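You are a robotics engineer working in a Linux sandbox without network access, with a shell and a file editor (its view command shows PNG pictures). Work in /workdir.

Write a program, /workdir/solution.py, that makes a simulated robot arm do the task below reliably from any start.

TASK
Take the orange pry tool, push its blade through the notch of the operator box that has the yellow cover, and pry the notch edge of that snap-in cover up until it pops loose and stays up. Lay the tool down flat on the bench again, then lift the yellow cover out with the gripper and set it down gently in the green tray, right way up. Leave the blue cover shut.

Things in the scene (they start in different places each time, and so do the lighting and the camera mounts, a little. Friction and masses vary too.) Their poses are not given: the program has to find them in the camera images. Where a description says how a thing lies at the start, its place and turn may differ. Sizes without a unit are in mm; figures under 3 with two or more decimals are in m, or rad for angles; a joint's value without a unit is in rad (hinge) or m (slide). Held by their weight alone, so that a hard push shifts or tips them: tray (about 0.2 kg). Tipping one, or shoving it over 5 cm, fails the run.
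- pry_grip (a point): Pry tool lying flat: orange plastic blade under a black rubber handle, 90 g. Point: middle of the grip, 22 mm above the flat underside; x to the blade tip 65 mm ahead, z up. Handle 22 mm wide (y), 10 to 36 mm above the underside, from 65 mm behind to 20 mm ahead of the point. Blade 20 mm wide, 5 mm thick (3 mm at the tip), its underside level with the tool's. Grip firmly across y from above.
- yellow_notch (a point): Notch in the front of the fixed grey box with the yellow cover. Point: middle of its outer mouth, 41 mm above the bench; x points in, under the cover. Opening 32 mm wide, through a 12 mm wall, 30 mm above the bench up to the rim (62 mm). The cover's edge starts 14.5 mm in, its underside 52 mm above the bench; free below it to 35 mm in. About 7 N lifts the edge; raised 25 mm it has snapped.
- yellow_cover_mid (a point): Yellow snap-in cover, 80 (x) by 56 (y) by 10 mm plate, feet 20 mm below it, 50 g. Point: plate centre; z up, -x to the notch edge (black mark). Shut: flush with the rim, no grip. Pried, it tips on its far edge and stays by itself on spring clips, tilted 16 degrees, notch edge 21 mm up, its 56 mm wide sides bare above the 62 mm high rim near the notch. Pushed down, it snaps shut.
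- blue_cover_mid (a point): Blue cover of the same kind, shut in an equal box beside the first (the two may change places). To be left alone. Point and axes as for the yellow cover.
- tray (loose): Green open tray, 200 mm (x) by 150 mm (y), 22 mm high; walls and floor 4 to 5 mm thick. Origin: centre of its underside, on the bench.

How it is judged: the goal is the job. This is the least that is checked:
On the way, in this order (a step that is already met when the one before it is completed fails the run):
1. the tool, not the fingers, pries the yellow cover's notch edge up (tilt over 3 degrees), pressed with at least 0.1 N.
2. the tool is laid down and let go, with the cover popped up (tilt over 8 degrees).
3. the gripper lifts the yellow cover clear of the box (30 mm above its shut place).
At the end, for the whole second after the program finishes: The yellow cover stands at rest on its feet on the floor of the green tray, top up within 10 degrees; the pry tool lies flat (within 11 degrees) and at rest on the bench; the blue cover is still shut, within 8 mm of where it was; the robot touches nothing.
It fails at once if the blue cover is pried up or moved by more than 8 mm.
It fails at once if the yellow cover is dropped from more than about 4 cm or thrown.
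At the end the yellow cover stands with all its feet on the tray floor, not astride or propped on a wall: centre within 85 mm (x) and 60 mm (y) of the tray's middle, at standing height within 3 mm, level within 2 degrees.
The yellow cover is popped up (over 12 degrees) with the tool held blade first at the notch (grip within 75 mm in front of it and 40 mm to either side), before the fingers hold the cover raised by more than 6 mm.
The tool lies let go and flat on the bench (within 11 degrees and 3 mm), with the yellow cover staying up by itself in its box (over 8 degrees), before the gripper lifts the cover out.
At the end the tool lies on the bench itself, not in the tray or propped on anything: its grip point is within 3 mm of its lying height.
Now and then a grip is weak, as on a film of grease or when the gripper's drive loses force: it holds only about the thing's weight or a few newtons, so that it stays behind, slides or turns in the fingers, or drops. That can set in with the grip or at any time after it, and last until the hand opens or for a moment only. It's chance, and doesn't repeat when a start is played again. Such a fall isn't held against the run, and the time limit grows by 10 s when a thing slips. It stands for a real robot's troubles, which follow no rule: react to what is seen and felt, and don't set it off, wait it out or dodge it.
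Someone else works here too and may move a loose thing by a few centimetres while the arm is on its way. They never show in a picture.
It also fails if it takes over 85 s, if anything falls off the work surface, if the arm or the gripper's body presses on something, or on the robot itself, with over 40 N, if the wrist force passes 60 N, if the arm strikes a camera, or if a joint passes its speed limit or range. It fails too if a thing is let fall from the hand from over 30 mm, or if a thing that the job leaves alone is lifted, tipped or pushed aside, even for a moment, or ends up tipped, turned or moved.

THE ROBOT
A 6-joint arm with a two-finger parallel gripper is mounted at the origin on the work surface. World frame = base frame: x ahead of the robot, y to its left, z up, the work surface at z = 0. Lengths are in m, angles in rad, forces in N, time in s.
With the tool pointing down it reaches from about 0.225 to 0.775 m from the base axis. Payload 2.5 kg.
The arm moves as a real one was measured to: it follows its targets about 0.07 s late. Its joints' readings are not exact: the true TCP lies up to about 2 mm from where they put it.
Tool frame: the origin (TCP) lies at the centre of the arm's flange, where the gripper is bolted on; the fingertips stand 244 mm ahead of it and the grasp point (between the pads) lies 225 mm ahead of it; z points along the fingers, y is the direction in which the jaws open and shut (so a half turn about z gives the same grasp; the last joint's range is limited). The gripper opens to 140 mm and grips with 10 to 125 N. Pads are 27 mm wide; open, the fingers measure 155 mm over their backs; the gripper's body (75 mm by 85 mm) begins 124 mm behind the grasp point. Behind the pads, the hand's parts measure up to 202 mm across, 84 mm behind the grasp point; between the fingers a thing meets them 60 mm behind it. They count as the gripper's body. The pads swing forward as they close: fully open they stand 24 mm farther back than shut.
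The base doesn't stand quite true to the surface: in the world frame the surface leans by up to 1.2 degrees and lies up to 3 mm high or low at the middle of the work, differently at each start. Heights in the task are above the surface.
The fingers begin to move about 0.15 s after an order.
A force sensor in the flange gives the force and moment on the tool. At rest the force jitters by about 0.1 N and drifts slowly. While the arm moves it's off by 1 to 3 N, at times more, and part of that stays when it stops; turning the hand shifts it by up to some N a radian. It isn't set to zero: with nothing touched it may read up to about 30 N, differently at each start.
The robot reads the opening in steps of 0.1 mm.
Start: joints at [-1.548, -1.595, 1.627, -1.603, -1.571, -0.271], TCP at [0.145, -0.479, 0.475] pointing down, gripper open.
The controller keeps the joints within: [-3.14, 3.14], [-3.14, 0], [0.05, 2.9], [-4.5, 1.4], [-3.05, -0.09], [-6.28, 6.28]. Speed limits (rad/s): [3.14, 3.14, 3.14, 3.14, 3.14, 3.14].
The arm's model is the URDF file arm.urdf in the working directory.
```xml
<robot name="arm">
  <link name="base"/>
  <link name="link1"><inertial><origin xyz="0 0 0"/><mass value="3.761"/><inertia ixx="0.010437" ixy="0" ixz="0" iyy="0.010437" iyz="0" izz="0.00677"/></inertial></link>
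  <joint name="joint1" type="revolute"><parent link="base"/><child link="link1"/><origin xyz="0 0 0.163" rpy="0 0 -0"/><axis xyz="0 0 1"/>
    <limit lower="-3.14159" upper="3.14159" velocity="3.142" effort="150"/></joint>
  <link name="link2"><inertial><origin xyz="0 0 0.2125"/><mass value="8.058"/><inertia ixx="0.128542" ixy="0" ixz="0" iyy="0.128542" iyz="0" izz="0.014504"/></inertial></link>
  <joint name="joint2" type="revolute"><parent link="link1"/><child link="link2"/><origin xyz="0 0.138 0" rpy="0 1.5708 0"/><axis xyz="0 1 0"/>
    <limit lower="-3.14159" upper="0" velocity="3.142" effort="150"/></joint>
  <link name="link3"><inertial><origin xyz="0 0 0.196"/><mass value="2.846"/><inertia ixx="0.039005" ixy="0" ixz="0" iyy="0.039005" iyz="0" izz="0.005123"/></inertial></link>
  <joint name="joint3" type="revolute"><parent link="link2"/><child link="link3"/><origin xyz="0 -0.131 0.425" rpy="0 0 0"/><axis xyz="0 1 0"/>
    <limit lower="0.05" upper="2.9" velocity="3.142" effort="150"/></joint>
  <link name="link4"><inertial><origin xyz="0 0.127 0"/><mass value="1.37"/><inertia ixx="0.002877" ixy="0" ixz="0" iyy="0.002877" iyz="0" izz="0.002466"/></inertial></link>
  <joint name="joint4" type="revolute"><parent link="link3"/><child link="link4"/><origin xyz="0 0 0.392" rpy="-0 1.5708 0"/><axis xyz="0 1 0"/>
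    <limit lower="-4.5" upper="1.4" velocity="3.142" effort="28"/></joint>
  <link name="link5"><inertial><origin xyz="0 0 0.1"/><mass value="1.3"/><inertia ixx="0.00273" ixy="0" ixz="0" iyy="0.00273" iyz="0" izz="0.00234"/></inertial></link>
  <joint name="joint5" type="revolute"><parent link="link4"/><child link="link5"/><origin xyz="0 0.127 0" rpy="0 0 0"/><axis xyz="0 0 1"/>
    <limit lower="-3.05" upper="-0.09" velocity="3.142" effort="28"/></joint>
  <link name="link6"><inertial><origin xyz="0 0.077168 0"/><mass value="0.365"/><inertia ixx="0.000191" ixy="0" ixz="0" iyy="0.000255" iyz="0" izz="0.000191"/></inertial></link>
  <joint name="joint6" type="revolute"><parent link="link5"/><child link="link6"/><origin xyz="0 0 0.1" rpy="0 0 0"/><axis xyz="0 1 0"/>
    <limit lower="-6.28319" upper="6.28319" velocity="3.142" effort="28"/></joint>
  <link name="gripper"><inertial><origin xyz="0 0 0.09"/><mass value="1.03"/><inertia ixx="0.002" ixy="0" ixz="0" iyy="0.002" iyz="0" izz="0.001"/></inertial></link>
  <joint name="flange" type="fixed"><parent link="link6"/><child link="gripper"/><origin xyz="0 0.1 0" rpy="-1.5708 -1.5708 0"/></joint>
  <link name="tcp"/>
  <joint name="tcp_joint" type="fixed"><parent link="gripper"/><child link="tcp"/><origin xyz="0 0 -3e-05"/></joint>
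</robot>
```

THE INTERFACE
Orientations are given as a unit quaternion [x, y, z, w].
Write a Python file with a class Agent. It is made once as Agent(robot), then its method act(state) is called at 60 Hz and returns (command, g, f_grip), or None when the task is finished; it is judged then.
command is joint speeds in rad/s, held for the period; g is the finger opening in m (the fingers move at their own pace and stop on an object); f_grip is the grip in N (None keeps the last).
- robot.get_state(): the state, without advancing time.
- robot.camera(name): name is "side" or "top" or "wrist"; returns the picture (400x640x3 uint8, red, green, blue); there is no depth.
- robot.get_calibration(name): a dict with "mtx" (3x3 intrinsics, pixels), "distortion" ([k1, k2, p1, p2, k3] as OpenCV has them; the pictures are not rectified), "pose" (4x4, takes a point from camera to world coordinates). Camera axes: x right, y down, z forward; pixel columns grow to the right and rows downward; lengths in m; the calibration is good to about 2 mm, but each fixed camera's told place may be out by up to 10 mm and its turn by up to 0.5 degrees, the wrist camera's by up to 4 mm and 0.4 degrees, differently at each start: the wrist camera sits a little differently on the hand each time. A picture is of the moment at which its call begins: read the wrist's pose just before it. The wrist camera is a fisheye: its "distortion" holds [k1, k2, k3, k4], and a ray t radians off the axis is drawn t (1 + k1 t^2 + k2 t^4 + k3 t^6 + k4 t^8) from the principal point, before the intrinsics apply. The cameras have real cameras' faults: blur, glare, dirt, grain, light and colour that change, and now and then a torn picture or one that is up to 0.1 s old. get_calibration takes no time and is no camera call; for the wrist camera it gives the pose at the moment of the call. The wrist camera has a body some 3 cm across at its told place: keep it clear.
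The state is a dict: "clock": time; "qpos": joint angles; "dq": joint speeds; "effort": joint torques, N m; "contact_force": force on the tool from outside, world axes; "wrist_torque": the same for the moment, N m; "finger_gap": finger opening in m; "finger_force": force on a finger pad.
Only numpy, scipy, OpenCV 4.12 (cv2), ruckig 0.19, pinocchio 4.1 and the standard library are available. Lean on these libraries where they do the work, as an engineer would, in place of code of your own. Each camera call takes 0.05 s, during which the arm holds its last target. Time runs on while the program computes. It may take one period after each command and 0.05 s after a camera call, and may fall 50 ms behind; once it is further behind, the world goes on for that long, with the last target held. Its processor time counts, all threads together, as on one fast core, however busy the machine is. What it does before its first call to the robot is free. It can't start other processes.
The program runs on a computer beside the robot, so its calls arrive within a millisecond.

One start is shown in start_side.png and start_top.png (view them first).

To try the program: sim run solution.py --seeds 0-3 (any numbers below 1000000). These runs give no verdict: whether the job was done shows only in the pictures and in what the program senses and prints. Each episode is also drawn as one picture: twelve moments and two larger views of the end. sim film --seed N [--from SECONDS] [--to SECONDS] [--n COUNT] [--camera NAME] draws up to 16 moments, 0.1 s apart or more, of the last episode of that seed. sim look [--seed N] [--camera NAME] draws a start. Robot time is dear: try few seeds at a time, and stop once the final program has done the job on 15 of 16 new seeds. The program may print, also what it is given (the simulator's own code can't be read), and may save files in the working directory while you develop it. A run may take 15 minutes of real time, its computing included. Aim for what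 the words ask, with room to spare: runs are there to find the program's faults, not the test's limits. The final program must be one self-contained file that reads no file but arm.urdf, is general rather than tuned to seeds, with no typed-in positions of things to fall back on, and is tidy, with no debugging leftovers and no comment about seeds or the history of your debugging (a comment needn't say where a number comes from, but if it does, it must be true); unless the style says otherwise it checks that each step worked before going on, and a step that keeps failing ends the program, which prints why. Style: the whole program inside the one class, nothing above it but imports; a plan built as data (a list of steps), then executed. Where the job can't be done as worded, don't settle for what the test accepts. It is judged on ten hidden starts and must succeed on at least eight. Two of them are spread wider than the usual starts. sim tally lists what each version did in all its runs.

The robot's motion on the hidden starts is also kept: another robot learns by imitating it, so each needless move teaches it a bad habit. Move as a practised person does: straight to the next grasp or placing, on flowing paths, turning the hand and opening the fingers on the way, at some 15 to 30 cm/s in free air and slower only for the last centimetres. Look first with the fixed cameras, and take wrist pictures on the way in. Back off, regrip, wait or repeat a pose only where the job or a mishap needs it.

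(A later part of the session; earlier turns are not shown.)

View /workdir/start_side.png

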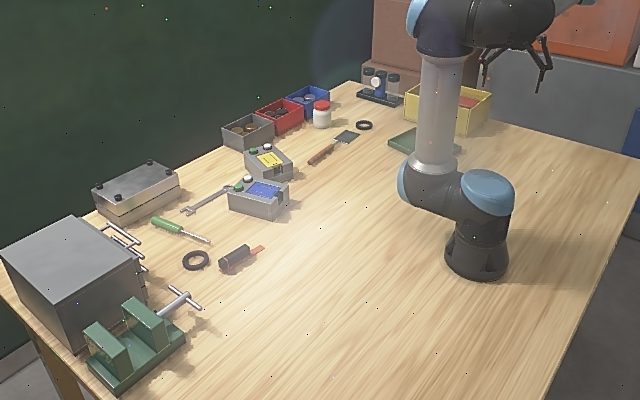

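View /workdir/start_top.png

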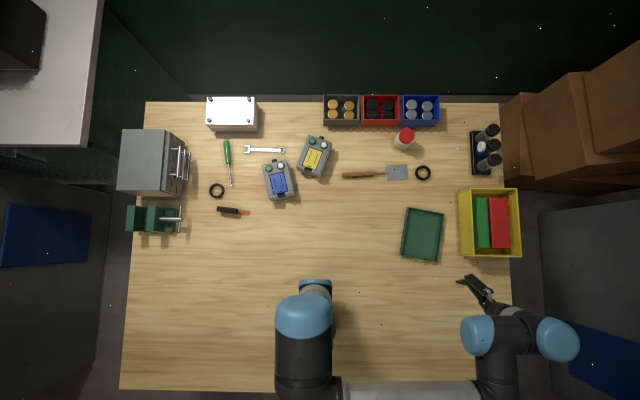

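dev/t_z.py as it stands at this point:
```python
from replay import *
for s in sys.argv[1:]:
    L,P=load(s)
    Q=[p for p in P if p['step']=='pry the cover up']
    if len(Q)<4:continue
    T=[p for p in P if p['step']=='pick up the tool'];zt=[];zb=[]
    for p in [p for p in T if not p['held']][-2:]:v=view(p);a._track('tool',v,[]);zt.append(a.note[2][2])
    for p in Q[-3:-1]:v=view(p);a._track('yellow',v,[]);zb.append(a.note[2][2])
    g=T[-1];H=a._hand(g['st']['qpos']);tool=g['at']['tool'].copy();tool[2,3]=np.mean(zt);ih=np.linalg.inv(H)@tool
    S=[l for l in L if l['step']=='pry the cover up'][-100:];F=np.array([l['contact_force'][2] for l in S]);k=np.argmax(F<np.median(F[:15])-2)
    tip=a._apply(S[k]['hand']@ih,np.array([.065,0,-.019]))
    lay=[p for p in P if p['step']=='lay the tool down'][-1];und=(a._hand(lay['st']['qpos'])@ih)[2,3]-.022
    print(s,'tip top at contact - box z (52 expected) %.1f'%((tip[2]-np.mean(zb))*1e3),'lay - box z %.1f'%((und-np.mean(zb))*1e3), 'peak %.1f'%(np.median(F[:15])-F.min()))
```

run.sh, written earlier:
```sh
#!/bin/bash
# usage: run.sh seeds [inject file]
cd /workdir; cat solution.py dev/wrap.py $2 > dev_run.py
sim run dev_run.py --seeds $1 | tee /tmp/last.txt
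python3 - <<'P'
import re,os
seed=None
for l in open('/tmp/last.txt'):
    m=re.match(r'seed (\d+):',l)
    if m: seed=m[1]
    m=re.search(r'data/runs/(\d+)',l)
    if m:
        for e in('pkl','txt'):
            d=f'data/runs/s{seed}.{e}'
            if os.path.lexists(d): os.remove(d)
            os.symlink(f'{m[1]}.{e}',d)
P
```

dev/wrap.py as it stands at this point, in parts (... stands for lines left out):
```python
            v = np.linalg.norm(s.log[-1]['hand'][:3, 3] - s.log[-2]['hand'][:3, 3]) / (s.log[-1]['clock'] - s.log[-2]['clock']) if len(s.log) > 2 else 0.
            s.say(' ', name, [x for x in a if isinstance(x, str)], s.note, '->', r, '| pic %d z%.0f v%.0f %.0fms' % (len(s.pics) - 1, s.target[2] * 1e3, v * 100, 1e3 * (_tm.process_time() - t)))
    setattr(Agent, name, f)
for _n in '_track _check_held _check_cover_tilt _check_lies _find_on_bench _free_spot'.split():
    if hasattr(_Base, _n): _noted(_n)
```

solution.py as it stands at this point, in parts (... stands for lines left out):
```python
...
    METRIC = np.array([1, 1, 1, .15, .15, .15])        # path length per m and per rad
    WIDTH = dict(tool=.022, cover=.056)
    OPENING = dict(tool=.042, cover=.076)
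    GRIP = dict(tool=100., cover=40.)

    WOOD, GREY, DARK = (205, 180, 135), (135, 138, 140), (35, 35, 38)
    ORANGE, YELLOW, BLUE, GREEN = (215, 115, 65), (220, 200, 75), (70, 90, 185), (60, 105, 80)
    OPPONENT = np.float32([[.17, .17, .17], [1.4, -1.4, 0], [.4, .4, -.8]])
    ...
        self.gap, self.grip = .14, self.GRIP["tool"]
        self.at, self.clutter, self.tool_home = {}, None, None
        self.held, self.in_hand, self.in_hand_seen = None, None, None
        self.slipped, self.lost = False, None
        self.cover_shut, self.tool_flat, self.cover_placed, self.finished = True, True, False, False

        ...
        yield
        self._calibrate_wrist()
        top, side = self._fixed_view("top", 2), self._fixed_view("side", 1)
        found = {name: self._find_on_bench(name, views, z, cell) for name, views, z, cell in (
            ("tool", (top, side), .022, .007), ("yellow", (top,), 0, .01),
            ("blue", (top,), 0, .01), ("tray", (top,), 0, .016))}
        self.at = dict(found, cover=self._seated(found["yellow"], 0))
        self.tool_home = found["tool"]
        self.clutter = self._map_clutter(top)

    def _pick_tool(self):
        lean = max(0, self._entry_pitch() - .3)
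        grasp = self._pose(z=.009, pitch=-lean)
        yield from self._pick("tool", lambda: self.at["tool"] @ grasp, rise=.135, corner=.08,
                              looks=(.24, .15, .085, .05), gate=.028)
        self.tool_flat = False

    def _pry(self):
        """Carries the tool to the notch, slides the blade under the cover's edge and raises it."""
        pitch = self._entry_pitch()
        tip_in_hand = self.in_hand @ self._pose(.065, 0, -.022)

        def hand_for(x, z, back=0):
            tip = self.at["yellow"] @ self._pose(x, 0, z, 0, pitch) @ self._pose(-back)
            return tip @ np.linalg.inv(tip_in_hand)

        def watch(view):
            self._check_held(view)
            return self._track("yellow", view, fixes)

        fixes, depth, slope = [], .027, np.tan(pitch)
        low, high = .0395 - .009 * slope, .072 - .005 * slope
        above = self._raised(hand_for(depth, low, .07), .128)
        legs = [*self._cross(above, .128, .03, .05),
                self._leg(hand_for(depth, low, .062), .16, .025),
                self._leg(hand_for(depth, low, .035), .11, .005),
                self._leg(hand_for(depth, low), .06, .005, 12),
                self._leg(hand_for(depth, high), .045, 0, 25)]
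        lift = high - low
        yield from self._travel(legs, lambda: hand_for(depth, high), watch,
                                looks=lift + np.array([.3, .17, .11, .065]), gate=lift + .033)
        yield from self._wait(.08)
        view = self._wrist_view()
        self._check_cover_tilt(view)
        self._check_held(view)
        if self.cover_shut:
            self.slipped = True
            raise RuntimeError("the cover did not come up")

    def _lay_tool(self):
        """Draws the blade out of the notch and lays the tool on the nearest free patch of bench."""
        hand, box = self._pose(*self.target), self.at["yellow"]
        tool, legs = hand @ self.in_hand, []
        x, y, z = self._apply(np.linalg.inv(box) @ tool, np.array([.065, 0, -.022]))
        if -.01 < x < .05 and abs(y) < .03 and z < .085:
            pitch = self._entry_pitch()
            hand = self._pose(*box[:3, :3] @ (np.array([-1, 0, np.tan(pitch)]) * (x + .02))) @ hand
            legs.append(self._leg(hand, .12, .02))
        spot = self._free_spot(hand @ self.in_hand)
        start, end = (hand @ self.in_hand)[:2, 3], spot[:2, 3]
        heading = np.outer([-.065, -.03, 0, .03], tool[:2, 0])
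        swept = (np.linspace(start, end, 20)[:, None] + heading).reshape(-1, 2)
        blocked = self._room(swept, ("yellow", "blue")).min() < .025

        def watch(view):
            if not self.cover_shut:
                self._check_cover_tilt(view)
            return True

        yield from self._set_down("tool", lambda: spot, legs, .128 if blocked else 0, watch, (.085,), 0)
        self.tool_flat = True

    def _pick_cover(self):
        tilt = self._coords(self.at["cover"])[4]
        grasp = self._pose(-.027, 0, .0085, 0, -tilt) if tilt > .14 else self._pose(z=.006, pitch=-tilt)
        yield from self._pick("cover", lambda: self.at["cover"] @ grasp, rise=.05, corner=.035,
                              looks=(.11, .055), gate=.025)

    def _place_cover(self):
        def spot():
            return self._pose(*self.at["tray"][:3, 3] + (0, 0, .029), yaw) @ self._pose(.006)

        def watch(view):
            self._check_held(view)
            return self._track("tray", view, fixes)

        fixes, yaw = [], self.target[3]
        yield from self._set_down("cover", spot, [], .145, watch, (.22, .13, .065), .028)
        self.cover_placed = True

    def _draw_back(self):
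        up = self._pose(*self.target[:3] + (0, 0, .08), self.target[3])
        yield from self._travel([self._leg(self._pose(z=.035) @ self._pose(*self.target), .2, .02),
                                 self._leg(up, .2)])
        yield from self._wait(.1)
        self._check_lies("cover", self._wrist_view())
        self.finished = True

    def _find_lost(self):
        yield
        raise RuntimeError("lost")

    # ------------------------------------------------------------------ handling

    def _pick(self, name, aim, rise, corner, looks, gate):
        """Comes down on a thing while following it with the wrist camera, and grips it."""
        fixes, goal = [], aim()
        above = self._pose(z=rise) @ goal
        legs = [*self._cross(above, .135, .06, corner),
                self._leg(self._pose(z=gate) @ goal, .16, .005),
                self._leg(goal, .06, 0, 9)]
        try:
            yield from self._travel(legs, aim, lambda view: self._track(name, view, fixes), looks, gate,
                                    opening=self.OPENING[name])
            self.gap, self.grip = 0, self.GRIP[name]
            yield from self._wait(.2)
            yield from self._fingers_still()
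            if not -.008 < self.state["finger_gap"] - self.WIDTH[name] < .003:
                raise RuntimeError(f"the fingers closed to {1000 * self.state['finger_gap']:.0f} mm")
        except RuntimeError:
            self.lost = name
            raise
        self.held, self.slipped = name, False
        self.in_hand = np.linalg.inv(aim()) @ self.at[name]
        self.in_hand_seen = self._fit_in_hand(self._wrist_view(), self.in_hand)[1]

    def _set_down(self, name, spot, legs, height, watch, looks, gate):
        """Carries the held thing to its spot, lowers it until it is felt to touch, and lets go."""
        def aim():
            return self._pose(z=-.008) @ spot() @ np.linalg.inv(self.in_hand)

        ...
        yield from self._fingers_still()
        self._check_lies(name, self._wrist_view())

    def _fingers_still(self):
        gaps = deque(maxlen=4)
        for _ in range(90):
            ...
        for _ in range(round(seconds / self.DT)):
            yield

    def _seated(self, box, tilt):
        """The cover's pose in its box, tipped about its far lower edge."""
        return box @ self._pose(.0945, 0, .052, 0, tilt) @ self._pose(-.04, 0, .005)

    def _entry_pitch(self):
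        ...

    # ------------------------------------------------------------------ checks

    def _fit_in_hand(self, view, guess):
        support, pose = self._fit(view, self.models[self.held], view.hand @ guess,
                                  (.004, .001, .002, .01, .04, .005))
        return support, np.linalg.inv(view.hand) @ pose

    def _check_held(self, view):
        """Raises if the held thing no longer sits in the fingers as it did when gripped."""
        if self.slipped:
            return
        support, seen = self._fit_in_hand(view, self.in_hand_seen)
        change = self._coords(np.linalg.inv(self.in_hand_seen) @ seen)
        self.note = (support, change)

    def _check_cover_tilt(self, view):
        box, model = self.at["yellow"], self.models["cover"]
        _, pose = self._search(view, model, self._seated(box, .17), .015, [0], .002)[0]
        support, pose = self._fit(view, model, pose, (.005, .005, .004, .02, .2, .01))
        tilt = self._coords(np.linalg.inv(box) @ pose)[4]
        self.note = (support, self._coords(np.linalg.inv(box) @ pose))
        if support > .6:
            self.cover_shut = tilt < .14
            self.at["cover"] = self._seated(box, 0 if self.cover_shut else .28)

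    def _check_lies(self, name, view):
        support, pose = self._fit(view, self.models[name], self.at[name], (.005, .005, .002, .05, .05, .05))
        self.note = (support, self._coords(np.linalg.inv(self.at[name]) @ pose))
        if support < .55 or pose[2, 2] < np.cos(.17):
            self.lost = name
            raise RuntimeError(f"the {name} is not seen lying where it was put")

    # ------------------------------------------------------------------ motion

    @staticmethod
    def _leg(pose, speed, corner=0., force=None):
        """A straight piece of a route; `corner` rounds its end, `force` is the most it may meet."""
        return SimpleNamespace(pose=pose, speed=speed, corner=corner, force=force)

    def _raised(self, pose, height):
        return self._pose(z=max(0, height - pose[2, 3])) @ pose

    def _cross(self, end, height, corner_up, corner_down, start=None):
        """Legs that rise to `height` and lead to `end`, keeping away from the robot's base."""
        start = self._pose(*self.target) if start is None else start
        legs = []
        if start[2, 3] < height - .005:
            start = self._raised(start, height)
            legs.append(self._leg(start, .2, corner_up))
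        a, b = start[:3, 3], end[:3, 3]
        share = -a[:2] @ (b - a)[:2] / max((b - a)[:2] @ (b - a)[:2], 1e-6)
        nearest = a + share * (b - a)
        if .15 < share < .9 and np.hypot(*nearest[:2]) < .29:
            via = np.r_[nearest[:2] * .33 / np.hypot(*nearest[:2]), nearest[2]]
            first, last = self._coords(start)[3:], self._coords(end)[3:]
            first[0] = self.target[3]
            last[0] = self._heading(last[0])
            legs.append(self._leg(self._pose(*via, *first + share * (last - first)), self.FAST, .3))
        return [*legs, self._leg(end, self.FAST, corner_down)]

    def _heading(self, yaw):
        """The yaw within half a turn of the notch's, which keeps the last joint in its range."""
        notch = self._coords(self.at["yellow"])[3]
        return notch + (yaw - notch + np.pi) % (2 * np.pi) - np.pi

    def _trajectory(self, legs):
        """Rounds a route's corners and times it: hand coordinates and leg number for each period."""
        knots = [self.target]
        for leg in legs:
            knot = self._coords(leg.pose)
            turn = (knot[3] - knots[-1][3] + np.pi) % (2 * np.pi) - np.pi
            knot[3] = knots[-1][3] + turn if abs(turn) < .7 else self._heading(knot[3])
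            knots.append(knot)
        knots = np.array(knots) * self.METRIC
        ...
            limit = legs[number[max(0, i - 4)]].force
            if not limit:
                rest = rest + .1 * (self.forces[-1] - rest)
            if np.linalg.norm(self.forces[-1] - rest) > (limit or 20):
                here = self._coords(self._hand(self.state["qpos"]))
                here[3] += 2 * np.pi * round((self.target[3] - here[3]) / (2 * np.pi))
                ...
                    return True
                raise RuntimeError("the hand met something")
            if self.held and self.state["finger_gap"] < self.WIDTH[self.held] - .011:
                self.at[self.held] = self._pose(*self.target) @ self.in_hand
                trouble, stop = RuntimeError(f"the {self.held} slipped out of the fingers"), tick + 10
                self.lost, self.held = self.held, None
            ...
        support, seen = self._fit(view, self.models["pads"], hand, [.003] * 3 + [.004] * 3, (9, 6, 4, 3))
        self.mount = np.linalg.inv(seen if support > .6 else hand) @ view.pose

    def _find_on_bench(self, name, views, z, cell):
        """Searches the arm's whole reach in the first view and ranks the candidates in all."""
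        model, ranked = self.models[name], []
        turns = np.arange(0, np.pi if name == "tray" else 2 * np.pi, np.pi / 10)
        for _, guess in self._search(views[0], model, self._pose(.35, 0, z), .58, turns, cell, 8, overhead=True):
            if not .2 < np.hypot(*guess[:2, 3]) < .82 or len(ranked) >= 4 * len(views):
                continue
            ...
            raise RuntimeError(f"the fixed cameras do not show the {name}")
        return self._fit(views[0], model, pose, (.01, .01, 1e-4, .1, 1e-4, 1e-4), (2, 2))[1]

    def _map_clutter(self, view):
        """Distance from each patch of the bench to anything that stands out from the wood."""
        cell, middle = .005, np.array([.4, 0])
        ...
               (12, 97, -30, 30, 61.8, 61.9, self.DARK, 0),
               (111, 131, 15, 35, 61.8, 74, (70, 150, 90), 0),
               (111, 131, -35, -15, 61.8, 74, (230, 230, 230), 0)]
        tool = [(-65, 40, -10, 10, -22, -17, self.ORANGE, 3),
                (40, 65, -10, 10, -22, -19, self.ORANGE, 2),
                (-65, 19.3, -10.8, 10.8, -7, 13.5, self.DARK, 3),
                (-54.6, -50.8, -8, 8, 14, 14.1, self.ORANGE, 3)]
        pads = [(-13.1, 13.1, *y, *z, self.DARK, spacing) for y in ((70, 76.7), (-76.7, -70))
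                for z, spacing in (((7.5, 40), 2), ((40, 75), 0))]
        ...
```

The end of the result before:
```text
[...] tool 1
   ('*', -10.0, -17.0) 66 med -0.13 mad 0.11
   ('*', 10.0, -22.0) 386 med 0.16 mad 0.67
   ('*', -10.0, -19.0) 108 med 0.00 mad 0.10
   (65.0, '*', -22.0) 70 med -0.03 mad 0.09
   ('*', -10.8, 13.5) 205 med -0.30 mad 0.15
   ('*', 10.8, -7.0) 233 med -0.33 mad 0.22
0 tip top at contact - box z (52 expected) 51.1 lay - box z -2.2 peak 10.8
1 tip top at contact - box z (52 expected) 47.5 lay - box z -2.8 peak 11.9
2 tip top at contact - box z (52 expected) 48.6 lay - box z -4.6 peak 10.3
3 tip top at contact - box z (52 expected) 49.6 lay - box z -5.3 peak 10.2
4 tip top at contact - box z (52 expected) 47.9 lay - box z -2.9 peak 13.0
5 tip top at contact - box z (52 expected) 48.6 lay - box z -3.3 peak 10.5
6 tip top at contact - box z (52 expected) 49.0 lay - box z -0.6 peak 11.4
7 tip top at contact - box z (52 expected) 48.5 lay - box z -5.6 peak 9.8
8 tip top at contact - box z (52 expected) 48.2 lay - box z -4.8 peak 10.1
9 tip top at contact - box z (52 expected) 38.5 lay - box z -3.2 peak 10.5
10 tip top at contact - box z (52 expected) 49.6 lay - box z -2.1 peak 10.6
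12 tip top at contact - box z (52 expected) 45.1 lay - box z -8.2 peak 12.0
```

```bash
cd /workdir; cat > dev/ed.py <<'E'
s=open('solution.py').read()
def rep(a,b):
    global s
    assert s.count(a)==1,(s.count(a),a)
    s=s.replace(a,b)
def between(a,b,new):
    global s
    i=s.index(a);j=s.index(b,i);s=s[:i]+new+s[j:]
def save(): open('solution.py','w').write(s)
E
python3 - <<'E'
exec(open('dev/ed.py').read())
rep("(-65, 19.3, -10.8, 10.8, -7, 13.5,","(-63.7, 19.5, -10.6, 10.6, -7, 13,");rep("(-54.6, -50.8,","(-53.4, -49.7,");rep("(-65, 40, -10, 10,","(-64, 40, -10, 10,")
rep("""    GRIP = dict(tool=100., cover=40.)
""","""    GRIP = dict(tool=100., cover=40.)
    PROFILE = dict(tool=[(.065, -.022)], cover=[(.03, -.025), (.04, -.005)])    # lower corners: +-x, z
""")
rep("self.slipped, self.lost = False, None","self.slipped, self.doubted, self.lost = False, False, None")
between("    def _pick_tool(self):","    # ------------------------------------------------------------------ handling",'''    def _pick_tool(self):
        """Grips the handle; for a steep entry the hand leans back, so that it has to tip less later."""
        tilt = self._coords(self.at["tool"])[4]
        pitch = np.clip(tilt - max(0, self._entry_pitch() - .3), -.5, .5)
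        grasp = self._pose(z=.009, pitch=pitch - tilt)
        yield from self._pick("tool", grasp, rise=.135, corner=.08, looks=(.16, .095, .052), gate=.028)
        self.tool_flat = False

    def _pry(self):
        """Carries the tool to the notch, slides the blade under the cover's edge and raises it."""
        pitch = self._entry_pitch()
        low, high = .0395 - .009 * np.tan(pitch), .072 - .005 * np.tan(pitch)

        def hand_for(height, back=0):
            tip = self.at["yellow"] @ self._pose(.027, 0, height, 0, pitch) @ self._pose(-back)
            return tip @ np.linalg.inv(self.in_hand @ self._pose(.065, 0, -.022))

        def watch(view):
            sound = self._check_held(view)
            return self._track("yellow", view, fixes) and sound

        fixes = []
        legs = [*self._cross(self._out_of_notch(), hand_for(low, .07), .128, .03, .05),
                self._leg(hand_for(low, .062), .16, .025),
                self._leg(hand_for(low, .035), .11, .005),
                self._leg(hand_for(low), .06, .005, 10),
                self._leg(hand_for(high), .045, 0, 25)]
        try:
            yield from self._travel(legs, lambda: hand_for(high), watch,
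                                    looks=high - low + np.array([.19, .115, .068]), gate=high - low + .033)
            yield from self._wait(.05)
            self._check_cover_tilt(self._wrist_view())
            if self.cover_shut:
                raise RuntimeError("the cover did not come up")
        except RuntimeError:
            self.slipped = True
            raise

    def _lay_tool(self):
        """Draws the blade out of the notch and lays the tool on the nearest free patch of bench."""
        legs = self._out_of_notch()
        if self.slipped:
            if legs:
                yield from self._travel(legs)
            self._gauge_held()
            legs = []
        tool = self._end_of(legs) @ self.in_hand
        spot = self._free_spot(tool)
        swept = np.linspace(tool[:2, 3], spot[:2, 3], 20)[:, None] + np.outer([-.065, -.03, 0, .03], tool[:2, 0])
        blocked = self._room(swept.reshape(-1, 2), ("yellow", "blue")).min() < .025

        def watch(view):
            if not self.cover_shut and self._check_cover_tilt(view) and self.cover_shut:
                raise RuntimeError("the cover fell shut again")
            return self._check_held(view)

        yield from self._set_down("tool", lambda: spot, legs, .128 if blocked else 0, watch, (.085,))
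        self.tool_flat = True

    def _pick_cover(self):
        """Grips a raised cover by its bare end, with the hand upright; a fallen one by its middle."""
        tilt = self._coords(self.at["cover"])[4]
        seated = np.linalg.norm((self.at["cover"] - self._seated(.28))[:3, 3]) < .012
        x = -.026 * (1 if seated else np.clip(tilt / .28, -1, 1))
        grasp = self._pose(x, 0, .0085, 0, -np.clip(tilt, -.3, .3))
        yield from self._pick("cover", grasp, rise=.05, corner=.035, looks=(.11, .055), gate=.025)

    def _place_cover(self):
        def spot():
            return self._pose(*self.at["tray"][:3, 3] + (0, 0, .029), yaw) @ self._pose(.006)

        def watch(view):
            sound = self._check_held(view)
            return self._track("tray", view, fixes) and sound

        if self.slipped:
            self._gauge_held()
        fixes, yaw = [], self.target[3]
        yield from self._set_down("cover", spot, [], .148, watch, (.15, .07))
        self.cover_placed = True

    def _draw_back(self):
        if self.target[2] < .1:
            yield from self._travel([self._leg(self._pose(z=.035) @ self._end_of([]), .2, .02),
                                     self._leg(self._pose(*self.target[:3] + (0, 0, .08), self.target[3]), .2)])
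        self.cover_placed = False
        self._check_lies("cover", self._wrist_view())
        if not self._in_tray(self.at["cover"]):
            raise RuntimeError("the cover does not stand clear of the tray's walls")
        self.cover_placed = self.finished = True

    def _find_lost(self):
        """Looks for the thing that was dropped or missed: from where the hand is, then from above it."""
        name = self.lost
        self.gap = max(self.OPENING[name], self.state["finger_gap"])
        yield from self._wait(.2)
        yield from self._fingers_still()
        clear = self.at[name][2, 3] + .06 if self.target[2] < .12 else 0
        if self.target[2] < clear:
            yield from self._travel([self._leg(self._raised(self._end_of([]), clear + .02), .16)])
        pose = self._find_fallen(name, self._wrist_view())
        for attempt in range(2):
            if pose is None:
                if attempt:
                    self.at[name] = self._find_on_bench(name, (self._fixed_view("top", 2), self._fixed_view("side", 1)))
                above = self._pose(*self.at[name][:2, 3], .19, self.target[3]) @ self._pose(-.05)
                yield from self._travel([self._leg(above, self.FAST)])
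                pose = self._find_fallen(name, self._wrist_view())
        if pose is None:
            raise RuntimeError(f"the {name} is nowhere to be seen")
        self.at[name], self.lost = pose, None
        height = pose[2, 3] - self.at["yellow"][2, 3]
        if name == "tool":
            self.tool_flat = pose[2, 2] > .995 and height < .034 and self._room(pose[None, :2, 3], ["tray"])[0] > 0
        else:
            self.cover_shut = pose[2, 2] > .99 and np.linalg.norm((pose - self._seated(0))[:3, 3]) < .006
            self.cover_placed = self._in_tray(pose)

''')
between("    def _pick(self, name","    def _fingers_still",'''    def _pick(self, name, grasp, rise, corner, looks, gate):
        """Comes down on a thing while following it with the wrist camera, and grips it."""
        def aim():
            return self.at[name] @ grasp

        fixes, goal = [], aim()
        height = .135 if np.linalg.norm(goal[:2, 3] - self.target[:2]) > .04 else 0
        rise = rise if height else np.clip(self.target[2] - goal[2, 3], .06, rise)
        legs = [*self._cross([], self._pose(z=rise) @ goal, height, .06, corner),
                self._leg(self._pose(z=gate) @ goal, .16, .005),
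                self._leg(goal, .06, 0, 8)]
        self.lost = name
        if (yield from self._travel(legs, aim, lambda view: self._track(name, view, fixes), looks, gate,
                                    opening=self.OPENING[name], to_touch=True)):
            if self.target[2] > aim()[2, 3] + .005:
                raise RuntimeError("the fingers met something on the way down")
            yield from self._travel([self._leg(self._pose(z=.003) @ self._end_of([]), self.NEAR)])
        self.gap, self.grip = 0, self.GRIP[name]
        yield from self._wait(.2)
        yield from self._fingers_still()
        if not -.008 < self.state["finger_gap"] - self.WIDTH[name] < .003:
            raise RuntimeError(f"the fingers closed to {1000 * self.state['finger_gap']:.0f} mm")
        self.held, self.lost, self.slipped, self.doubted = name, None, False, False
        self.in_hand = np.linalg.inv(self._end_of([])) @ self.at[name]
        self.in_hand_seen = self._fit_in_hand(self._wrist_view(), self.in_hand)[1]

    def _set_down(self, name, spot, legs, height, watch, looks):
        """Carries the held thing to its spot, lowers it until it is felt to touch, and lets go.

        A thing that has turned too far in the fingers for the hand to level it touches down on one
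        edge. The grip is then eased and the hand swings down about that edge until it lies flat.
        """
        def hand_for(tilt, depth):
            return self._pose(z=-depth) @ self._propped(name, spot(), tilt) @ np.linalg.inv(self.in_hand)

        def tilt_left():
            pitch = -np.arctan2(-self.in_hand[2, 0], self.in_hand[0, 0])
            return np.clip(pitch, -.55, .35) - pitch

        def aim():
            return hand_for(tilt_left(), .008)

        goal = aim()
        height += max(0, goal[2, 3] - .04) * bool(height)
        above = self._raised(self._pose(z=.04) @ goal, self._end_of(legs)[2, 3] - .01)
        legs = [*self._cross(legs, above, height, .025, .05),
                self._leg(self._pose(z=.035) @ goal, .18, .005),
                self._leg(self._pose(z=.013) @ goal, self.NEAR, 0, 10),
                self._leg(goal, self.TOUCH, 0, 3)]
        touched = yield from self._travel(legs, aim, watch, .008 + np.array(looks), .036, to_touch=True)
        if self.slipped or not touched or not self._check_held(self._wrist_view()):
            self._gauge_held()
            thing = self._end_of([]) @ self.in_hand
            tilt, depth = self._coords(thing)[4], .006 if touched else .012
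            self.grip = 10
            yield from self._wait(.25)
            swing = [self._pose(*hand_for(part * tilt, depth * (1 - part))[:3, 3], *self.target[3:])
                     for part in (.75, .5, .25, 0)]
            yield from self._travel([self._leg(hand, .025, .01, 8) for hand in swing], to_touch=True)
            self.at[name] = spot()
        else:
            self.at[name] = self._end_of([]) @ self.in_hand
        self.held, self.gap = None, self.WIDTH[name] + .014
        yield from self._wait(.2)
        yield from self._fingers_still()
        self._check_lies(name, self._wrist_view())

    def _propped(self, name, flat, tilt):
        """A thing's pose when tipped from lying flat about whichever edge is then lowest."""
        corners = np.array([(side * x, 0, z) for x, z in self.PROFILE[name] for side in (1, -1)])
        turned = self._apply(self._pose(pitch=tilt), corners)
        k = turned[:, 2].argmin()
        return flat @ self._pose(corners[k, 0] - turned[k, 0], 0, corners[0, 2] - turned[k, 2], 0, tilt)

    def _out_of_notch(self):
        """The leg that draws the blade back, if it is in the notch."""
        hand, box = self._end_of([]), self.at["yellow"]
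        x, y, z = self._apply(np.linalg.inv(box) @ hand @ self.in_hand, np.array([.065, 0, -.022]))
        if not (-.005 < x < .05 and abs(y) < .03 and z < .085):
            return []
        back = box[:3, :3] @ (-1, 0, np.tan(self._entry_pitch())) * (x + .02)
        return [self._leg(self._pose(*back) @ hand, .12, .02)]

''')
rep('''    def _seated(self, box, tilt):
        """The cover's pose in its box, tipped about its far lower edge."""
        return box @''','''    def _seated(self, tilt):
        """The cover's pose in its box, tipped about its far lower edge."""
        return self.at["yellow"] @''')
between("        found = {name: self._find_on_bench","        self.clutter = ",'''        self.at = {name: self._find_on_bench(name, views) for name, views in (
            ("tool", (top, side)), ("yellow", (top,)), ("blue", (top,)), ("tray", (top,)))}
        self.at["cover"], self.tool_home = self._seated(0), self.at["tool"]
''')
between("    def _fit_in_hand(","    # ------------------------------------------------------------------ motion",'''    def _fit_in_hand(self, view, guess):
        """The held thing in the hand's frame. Between the pads it can only slide, or turn about y."""
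        support, pose = self._fit(view, self.models[self.held], view.hand @ guess, (.004, .001, .003, .01, .05, .005))
        return support, np.linalg.inv(view.hand) @ pose

    def _note_slip(self, seen):
        """Takes on the held thing's newly seen pose if it has clearly moved, and says whether it has."""
        change = np.linalg.inv(self.in_hand_seen) @ seen
        x, _, z, _, pitch, _ = self._coords(change)
        self.note = self._coords(change)
        if abs(x) < .0025 and abs(z) < .0035 and abs(pitch) < .06:
            return False
        self.in_hand, self.in_hand_seen = self.in_hand @ self._pose(x, 0, z, 0, pitch), seen
        return True

    def _check_held(self, view):
        """True if the held thing sits as last seen. Raises at a slip that calls for a new start."""
        support, seen = self._fit_in_hand(view, self.in_hand_seen)
        was_slipped, was_doubted = self.slipped, self.doubted
        self.doubted = support < .65
        moved = not self.doubted and self._note_slip(seen)
        self.note = (support, self.note)
        if moved or self.doubted and was_doubted:
            self.slipped = True
            if not was_slipped and (self.doubted or self.held == "tool" and self.cover_shut):
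                raise RuntimeError(f"the {self.held} has shifted in the fingers")
        return not moved and (was_slipped or not self.doubted)

    def _gauge_held(self):
        """Tries every way in which the held thing may have swung and slid, and keeps the best fit."""
        view, ranked = self._wrist_view(), []
        pivot = self._pose(z=-.01)
        for turn, slide in product(np.arange(-1.4, 1.5, .2), (0, -.01)):
            guess = self._pose(z=slide) @ pivot @ self._pose(pitch=turn) @ np.linalg.inv(pivot) @ self.in_hand_seen
            if guess[2, 2] > -.1:
                support, seen = self._fit_in_hand(view, guess)
                score = self._search(view, self.models[self.held], view.hand @ seen, 0, [0], .003)[0][0]
                ranked.append((score + support, seen))
        score, seen = max(ranked, key=lambda r: r[0])
        if score > 1.1:
            self._note_slip(seen)
        self.note = (score, seen)

    def _check_cover_tilt(self, view):
        """Notes whether the cover is shut or raised; False if the picture does not tell."""
        model = self.models["cover"]
        _, pose = self._search(view, model, self._seated(.17), .021, [0], .003)[0]
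        support, pose = self._fit(view, model, pose, (.005, .005, .004, .02, .2, .01))
        self.note = (support, self._coords(np.linalg.inv(self.at["yellow"]) @ pose))
        if support > .7:
            self.cover_shut = self._coords(pose)[4] < .16
            self.at["cover"] = self._seated(0 if self.cover_shut else .28)
        return support > .7

    def _check_lies(self, name, view):
        model = self.models[name]
        _, pose = self._search(view, model, self.at[name], .018, [0], .003)[0]
        support, pose = self._fit(view, model, pose, (.005, .005, .002, .05, .05, .05))
        self.note = (support, self._coords(np.linalg.inv(self.at[name]) @ pose))
        if support < .6 or pose[2, 2] < np.cos(.15):
            self.lost = name
            raise RuntimeError(f"the {name} is not seen lying where it was put")
        self.at[name] = self._pose(*self._coords(pose)[:4])

    def _in_tray(self, cover):
        """Whether the cover stands upright with its whole plate inside the tray's walls."""
        corners = self._apply(np.linalg.inv(self.at["tray"]) @ cover, np.array(list(product((-.04, .04), (-.028, .028), [0]))))
        return cover[2, 2] > .995 and (np.abs(corners - (0, 0, .029)) < (.093, .068, .012)).all()

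''')
between("    def _cross(self","        a, b = start",'''    def _end_of(self, legs):
        return legs[-1].pose if legs else self._pose(*self.target)

    def _cross(self, legs, end, height, corner_up, corner_down):
        """Adds legs that cross to above `end` at `height` or more, keeping away from the robot's base."""
        legs, start, end = list(legs), self._end_of(legs), self._raised(end, height)
        if start[2, 3] < height - .005:
            start = self._raised(start, height)
            legs.append(self._leg(start, .2, corner_up))
''')
rep("if np.linalg.norm(self.forces[-1] - rest) > (limit or 20):","jolted = self.state[\"clock\"] < last_look + .15\n            if np.linalg.norm(self.forces[-1] - rest) > (limit or 20) + 10 * jolted:")
rep("self.at[self.held] = self._pose(*self.target) @ self.in_hand","self.at[self.held] = self._hand(self.state[\"qpos\"]) @ self.in_hand")
rep('''    def _find_on_bench(self, name, views, z, cell):''','''    def _find_on_bench(self, name, views):''')
rep('''        model, ranked = self.models[name], []
        turns =''','''        model, ranked = self.models[name], []
        z, cell = dict(tool=(.022, .007), cover=(.025, .007), tray=(0, .016)).get(name, (0, .01))
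        turns =''')
rep('''    def _map_clutter(''','''    def _find_fallen(self, name, view):
        """Searches a wrist picture for a thing in each way it may have come to rest; its pose or None."""
        model, ranked = self.models[name], []
        x, y = self.at[name][:2, 3]
        bench = self.at["yellow"][2, 3]
        near_box = self._room(np.array([[x, y]]), ("yellow", "blue"))[0] < .1
        if name == "tool":
            lies = [(.022, 0, 0), (.011, 0, np.pi / 2), (.011, 0, -np.pi / 2), (.014, 0, np.pi)]
            lies += near_box * [(.084, 0, 0), (.04, -.3, 0), (.055, -.6, 0), (.055, .6, 0)]
        else:
            lies = [(.027, 0, 0), (.035, .3, 0), (.035, 0, .35)] + near_box * [(.087, 0, 0), (.057, 0, 0), (.068, .28, 0)]
        for z, pitch, roll in lies:
            guess = self._pose(x, y, bench + z, self.target[3], pitch, roll)
            for _, pose in self._search(view, model, guess, .12, np.arange(-12, 12) * np.pi / 12, .005, 2):
                _, pose = self._search(view, model, pose, .009, np.arange(-2, 3) * .07, .003)[0]
                support, pose = self._fit(view, model, pose, (.01, .01, .01, .1, .1, .1 if name == "cover" else .03), (6, 4, 3, 3))
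                score = self._search(view, model, pose, 0, [0], .002)[0][0]
                ranked.append((score + support / 2 - .03 * bool(pitch), score, support, pose))
        ranked.sort(key=lambda r: -r[0])
        self.note = ["\\n        %.2f %.2f %s" % (r[1], r[2], (self._coords(r[3]) * ([1e3] * 3 + [57.3] * 3)).round()) for r in ranked[:4]]
        _, score, support, pose = ranked[0]
        if score < .6 or support < .6:
            return None
        if name == "cover" and pose[:2, 0] @ (np.cos(self.target[3]), np.sin(self.target[3])) < 0:
            pose = pose @ self._pose(yaw=np.pi)
        place = self._coords(pose)
        square = np.round(place[4:] / (np.pi / 2)) * np.pi / 2
        return self._pose(*place[:4], *np.where(np.abs(place[4:] - square) < .12, square, place[4:]))

    def _map_clutter(''')
save()
E
sed -i "s/_find_on_bench _free_spot'/_find_on_bench _free_spot _gauge_held _find_fallen'/" dev/wrap.py
python3 dev/t_z.py $(seq 0 12)
cat > dev/mkinj.py <<'E'
# mkinj.py step delay duration gap_extra [step delay duration gap_extra ...] : one fault per episode, picked by tool position hash or list
import sys
print('''
_F=%s
def _inject(s, r):
    if r is None or not s.at: return r
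    if not hasattr(s,'_f'):
        s._f=_F[int(abs(s.at['blue'][1,3])*1e5)%%len(_F)]; s._t0=None; s.say('FAULT',str(s._f)); print('FAULT',s._f)
    step,delay,dur,extra=s._f
    if s._t0 is None and step in s.stepname: s._t0=s.state['clock']; s._w=s.WIDTH[s.held]
    if s._t0 is not None and 0<=s.state['clock']-s._t0-delay<dur: return r[0], s._w+extra, r[2]
    return r
Agent.inject=_inject
'''%sys.argv[1])
E
python3 dev/mkinj.py "[('pry',0.3,.4,.001),('pry',.8,.4,.001),('pry',1.4,.4,.001),('pry',3.3,.4,.001)]" > /tmp/inj.py; dev/run.sh 13-20 /tmp/inj.py | grep -v -e drawn -e printed -e data/runs
```

```text
0 tip top at contact - box z (52 expected) 53.7 lay - box z 0.4 peak 10.8
1 tip top at contact - box z (52 expected) 50.3 lay - box z -0.0 peak 11.9
2 tip top at contact - box z (52 expected) 51.3 lay - box z -1.9 peak 10.3
3 tip top at contact - box z (52 expected) 52.5 lay - box z -2.3 peak 10.2
4 tip top at contact - box z (52 expected) 50.7 lay - box z -0.1 peak 13.0
5 tip top at contact - box z (52 expected) 51.6 lay - box z -0.4 peak 10.5
6 tip top at contact - box z (52 expected) 51.8 lay - box z 2.2 peak 11.4
7 tip top at contact - box z (52 expected) 51.5 lay - box z -2.6 peak 9.8
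8 tip top at contact - box z (52 expected) 51.1 lay - box z -1.8 peak 10.1
9 tip top at contact - box z (52 expected) 41.0 lay - box z -0.2 peak 10.5
10 tip top at contact - box z (52 expected) 52.4 lay - box z 0.7 peak 10.6
12 tip top at contact - box z (52 expected) 47.8 lay - box z -5.5 peak 12.0
seed 13: ran (9.22 s, 0.25 s of it while the program computed)
  peaks (forces smoothed over 0.04 s; joint_speed as a share of its limit): {'wrist_N': 8.17, 'joint_speed': 0.47}; upsets: ['pry_tool was moved 32 mm at 3.6 s']
    FAULT ('pry', 0.3, 0.4, 0.001)
    Could not pry the cover up: the tool slipped out of the fingers.
    Traceback (most recent call last):
      File "/workdir/dev_run.py", line 962, in act
        try: r = _Base.act(s, st)
                 ~~~~~~~~~^^^^^^^
      File "/workdir/dev_run.py", line 70, in act
        if next(self.runner, "end") == "end":
           ~~~~^^^^^^^^^^^^^^^^^^^^
      File "/workdir/dev_run.py", line 86, in _execute
        yield from step.run()
      File "/workdir/dev_run.py", line 958, in go
        try: yield from run()
             ^^^^^^^^^^^^^^^^
      File "/workdir/dev_run.py", line 204, in _find_lost
        pose = self._find_fallen(name, self._wrist_view())
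      File "/workdir/dev_run.py", line 977, in f
        r = getattr(_Base, name)(s, *a, **k); return r
      File "/workdir/dev_run.py", line 650, in _find_fallen
        lies += near_box * [(.084, 0, 0), (.04, -.3, 0), (.055, -.6, 0), (.055, .6, 0)]
                ~~~~~~~~~^~~~~~~~~~~~~~~~~~~~~~~~~~~~~~~~~~~~~~~~~~~~~~~~~~~~~~~~~~~~~~
    TypeError: can't multiply sequence by non-int of type 'numpy.bool'
    
seed 14: ran (9.96 s, 0.33 s of it while the program computed)
  peaks (forces smoothed over 0.04 s; joint_speed as a share of its limit): {'wrist_N': 10.42, 'joint_speed': 0.27}
    FAULT ('pry', 1.4, 0.4, 0.001)
    Could not pry the cover up: the tool slipped out of the fingers.
    Traceback (most recent call last):
      File "/workdir/dev_run.py", line 962, in act
        try: r = _Base.act(s, st)
                 ~~~~~~~~~^^^^^^^
      File "/workdir/dev_run.py", line 70, in act
        if next(self.runner, "end") == "end":
           ~~~~^^^^^^^^^^^^^^^^^^^^
      File "/workdir/dev_run.py", line 86, in _execute
        yield from step.run()
      File "/workdir/dev_run.py", line 958, in go
        try: yield from run()
             ^^^^^^^^^^^^^^^^
      File "/workdir/dev_run.py", line 204, in _find_lost
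        pose = self._find_fallen(name, self._wrist_view())
      File "/workdir/dev_run.py", line 977, in f
        r = getattr(_Base, name)(s, *a, **k); return r
      File "/workdir/dev_run.py", line 650, in _find_fallen
        lies += near_box * [(.084, 0, 0), (.04, -.3, 0), (.055, -.6, 0), (.055, .6, 0)]
                ~~~~~~~~~^~~~~~~~~~~~~~~~~~~~~~~~~~~~~~~~~~~~~~~~~~~~~~~~~~~~~~~~~~~~~~
    TypeError: can't multiply sequence by non-int of type 'numpy.bool'
    
seed 15: ran (13.07 s, 0.33 s of it while the program computed)
  peaks (forces smoothed over 0.04 s; joint_speed as a share of its limit): {'wrist_N': 9.55, 'joint_speed': 0.54}
    FAULT ('pry', 3.3, 0.4, 0.001)
    Could not pry the cover up: the tool slipped out of the fingers.
    Traceback (most recent call last):
      File "/workdir/dev_run.py", line 962, in act
        try: r = _Base.act(s, st)
                 ~~~~~~~~~^^^^^^^
      File "/workdir/dev_run.py", line 70, in act
        if next(self.runner, "end") == "end":
           ~~~~^^^^^^^^^^^^^^^^^^^^
      File "/workdir/dev_run.py", line 86, in _execute
        yield from step.run()
      File "/workdir/dev_run.py", line 958, in go
        try: yield from run()
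             ^^^^^^^^^^^^^^^^
      File "/workdir/dev_run.py", line 204, in _find_lost
        pose = self._find_fallen(name, self._wrist_view())
      File "/workdir/dev_run.py", line 977, in f
        r = getattr(_Base, name)(s, *a, **k); return r
      File "/workdir/dev_run.py", line 650, in _find_fallen
        lies += near_box * [(.084, 0, 0), (.04, -.3, 0), (.055, -.6, 0), (.055, .6, 0)]
                ~~~~~~~~~^~~~~~~~~~~~~~~~~~~~~~~~~~~~~~~~~~~~~~~~~~~~~~~~~~~~~~~~~~~~~~
    TypeError: can't multiply sequence by non-int of type 'numpy.bool'
    
seed 16: ran (9.21 s, 0.31 s of it while the program computed)
  peaks (forces smoothed over 0.04 s; joint_speed as a share of its limit): {'wrist_N': 9.15, 'joint_speed': 0.34}; upsets: ['pry_tool was moved 20 mm at 3.7 s']
    FAULT ('pry', 0.3, 0.4, 0.001)
    Could not pry the cover up: the tool slipped out of the fingers.
    Traceback (most recent call last):
      File "/workdir/dev_run.py", line 962, in act
        try: r = _Base.act(s, st)
                 ~~~~~~~~~^^^^^^^
      File "/workdir/dev_run.py", line 70, in act
        if next(self.runner, "end") == "end":
           ~~~~^^^^^^^^^^^^^^^^^^^^
      File "/workdir/dev_run.py", line 86, in _execute
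        yield from step.run()
      File "/workdir/dev_run.py", line 958, in go
        try: yield from run()
             ^^^^^^^^^^^^^^^^
      File "/workdir/dev_run.py", line 204, in _find_lost
        pose = self._find_fallen(name, self._wrist_view())
      File "/workdir/dev_run.py", line 977, in f
        r = getattr(_Base, name)(s, *a, **k); return r
      File "/workdir/dev_run.py", line 650, in _find_fallen
        lies += near_box * [(.084, 0, 0), (.04, -.3, 0), (.055, -.6, 0), (.055, .6, 0)]
                ~~~~~~~~~^~~~~~~~~~~~~~~~~~~~~~~~~~~~~~~~~~~~~~~~~~~~~~~~~~~~~~~~~~~~~~
    TypeError: can't multiply sequence by non-int of type 'numpy.bool'
    
seed 17: ran (10.11 s, 0.33 s of it while the program computed)
  peaks (forces smoothed over 0.04 s; joint_speed as a share of its limit): {'wrist_N': 10.69, 'joint_speed': 0.27}
    FAULT ('pry', 1.4, 0.4, 0.001)
    Could not pry the cover up: the tool slipped out of the fingers.
    Traceback (most recent call last):
      File "/workdir/dev_run.py", line 962, in act
        try: r = _Base.act(s, st)
                 ~~~~~~~~~^^^^^^^
      File "/workdir/dev_run.py", line 70, in act
        if next(self.runner, "end") == "end":
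           ~~~~^^^^^^^^^^^^^^^^^^^^
      File "/workdir/dev_run.py", line 86, in _execute
        yield from step.run()
      File "/workdir/dev_run.py", line 958, in go
        try: yield from run()
             ^^^^^^^^^^^^^^^^
      File "/workdir/dev_run.py", line 204, in _find_lost
        pose = self._find_fallen(name, self._wrist_view())
      File "/workdir/dev_run.py", line 977, in f
        r = getattr(_Base, name)(s, *a, **k); return r
      File "/workdir/dev_run.py", line 650, in _find_fallen
        lies += near_box * [(.084, 0, 0), (.04, -.3, 0), (.055, -.6, 0), (.055, .6, 0)]
                ~~~~~~~~~^~~~~~~~~~~~~~~~~~~~~~~~~~~~~~~~~~~~~~~~~~~~~~~~~~~~~~~~~~~~~~
    TypeError: can't multiply sequence by non-int of type 'numpy.bool'
    
seed 18: ran (9.14 s, 0.28 s of it while the program computed)
  peaks (forces smoothed over 0.04 s; joint_speed as a share of its limit): {'wrist_N': 11.65, 'joint_speed': 0.49}; upsets: ['pry_tool was moved 35 mm at 3.8 s']
    FAULT ('pry', 0.3, 0.4, 0.001)
    Could not pry the cover up: the tool slipped out of the fingers.
    Traceback (most recent call last):
      File "/workdir/dev_run.py", line 962, in act
        try: r = _Base.act(s, st)
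                 ~~~~~~~~~^^^^^^^
      File "/workdir/dev_run.py", line 70, in act
        if next(self.runner, "end") == "end":
           ~~~~^^^^^^^^^^^^^^^^^^^^
      File "/workdir/dev_run.py", line 86, in _execute
        yield from step.run()
      File "/workdir/dev_run.py", line 958, in go
        try: yield from run()
             ^^^^^^^^^^^^^^^^
      File "/workdir/dev_run.py", line 204, in _find_lost
        pose = self._find_fallen(name, self._wrist_view())
      File "/workdir/dev_run.py", line 977, in f
        r = getattr(_Base, name)(s, *a, **k); return r
      File "/workdir/dev_run.py", line 650, in _find_fallen
        lies += near_box * [(.084, 0, 0), (.04, -.3, 0), (.055, -.6, 0), (.055, .6, 0)]
                ~~~~~~~~~^~~~~~~~~~~~~~~~~~~~~~~~~~~~~~~~~~~~~~~~~~~~~~~~~~~~~~~~~~~~~~
    TypeError: can't multiply sequence by non-int of type 'numpy.bool'
    
seed 19: ran (13.15 s, 0.28 s of it while the program computed)
  peaks (forces smoothed over 0.04 s; joint_speed as a share of its limit): {'wrist_N': 10.0, 'joint_speed': 0.68}
    FAULT ('pry', 3.3, 0.4, 0.001)
    Could not pry the cover up: the tool slipped out of the fingers.
    Traceback (most recent call last):
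      File "/workdir/dev_run.py", line 962, in act
        try: r = _Base.act(s, st)
                 ~~~~~~~~~^^^^^^^
      File "/workdir/dev_run.py", line 70, in act
        if next(self.runner, "end") == "end":
           ~~~~^^^^^^^^^^^^^^^^^^^^
      File "/workdir/dev_run.py", line 86, in _execute
        yield from step.run()
      File "/workdir/dev_run.py", line 958, in go
        try: yield from run()
             ^^^^^^^^^^^^^^^^
      File "/workdir/dev_run.py", line 204, in _find_lost
        pose = self._find_fallen(name, self._wrist_view())
      File "/workdir/dev_run.py", line 977, in f
        r = getattr(_Base, name)(s, *a, **k); return r
      File "/workdir/dev_run.py", line 650, in _find_fallen
        lies += near_box * [(.084, 0, 0), (.04, -.3, 0), (.055, -.6, 0), (.055, .6, 0)]
                ~~~~~~~~~^~~~~~~~~~~~~~~~~~~~~~~~~~~~~~~~~~~~~~~~~~~~~~~~~~~~~~~~~~~~~~
    TypeError: can't multiply sequence by non-int of type 'numpy.bool'
    
seed 20: ran (12.12 s, 0.24 s of it while the program computed)
  peaks (forces smoothed over 0.04 s; joint_speed as a share of its limit): {'wrist_N': 14.37, 'joint_speed': 0.84}; upsets: ['pry_tool was moved 26 mm at 2.9 s']
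    FAULT ('pry', 3.3, 0.4, 0.001)
    Could not pry the cover up: the tool slipped out of the fingers.
    Traceback (most recent call last):
      File "/workdir/dev_run.py", line 962, in act
        try: r = _Base.act(s, st)
                 ~~~~~~~~~^^^^^^^
      File "/workdir/dev_run.py", line 70, in act
        if next(self.runner, "end") == "end":
           ~~~~^^^^^^^^^^^^^^^^^^^^
      File "/workdir/dev_run.py", line 86, in _execute
        yield from step.run()
      File "/workdir/dev_run.py", line 958, in go
        try: yield from run()
             ^^^^^^^^^^^^^^^^
      File "/workdir/dev_run.py", line 204, in _find_lost
        pose = self._find_fallen(name, self._wrist_view())
      File "/workdir/dev_run.py", line 977, in f
        r = getattr(_Base, name)(s, *a, **k); return r
      File "/workdir/dev_run.py", line 650, in _find_fallen
        lies += near_box * [(.084, 0, 0), (.04, -.3, 0), (.055, -.6, 0), (.055, .6, 0)]
                ~~~~~~~~~^~~~~~~~~~~~~~~~~~~~~~~~~~~~~~~~~~~~~~~~~~~~~~~~~~~~~~~~~~~~~~
    TypeError: can't multiply sequence by non-int of type 'numpy.bool'
    
8 run
```

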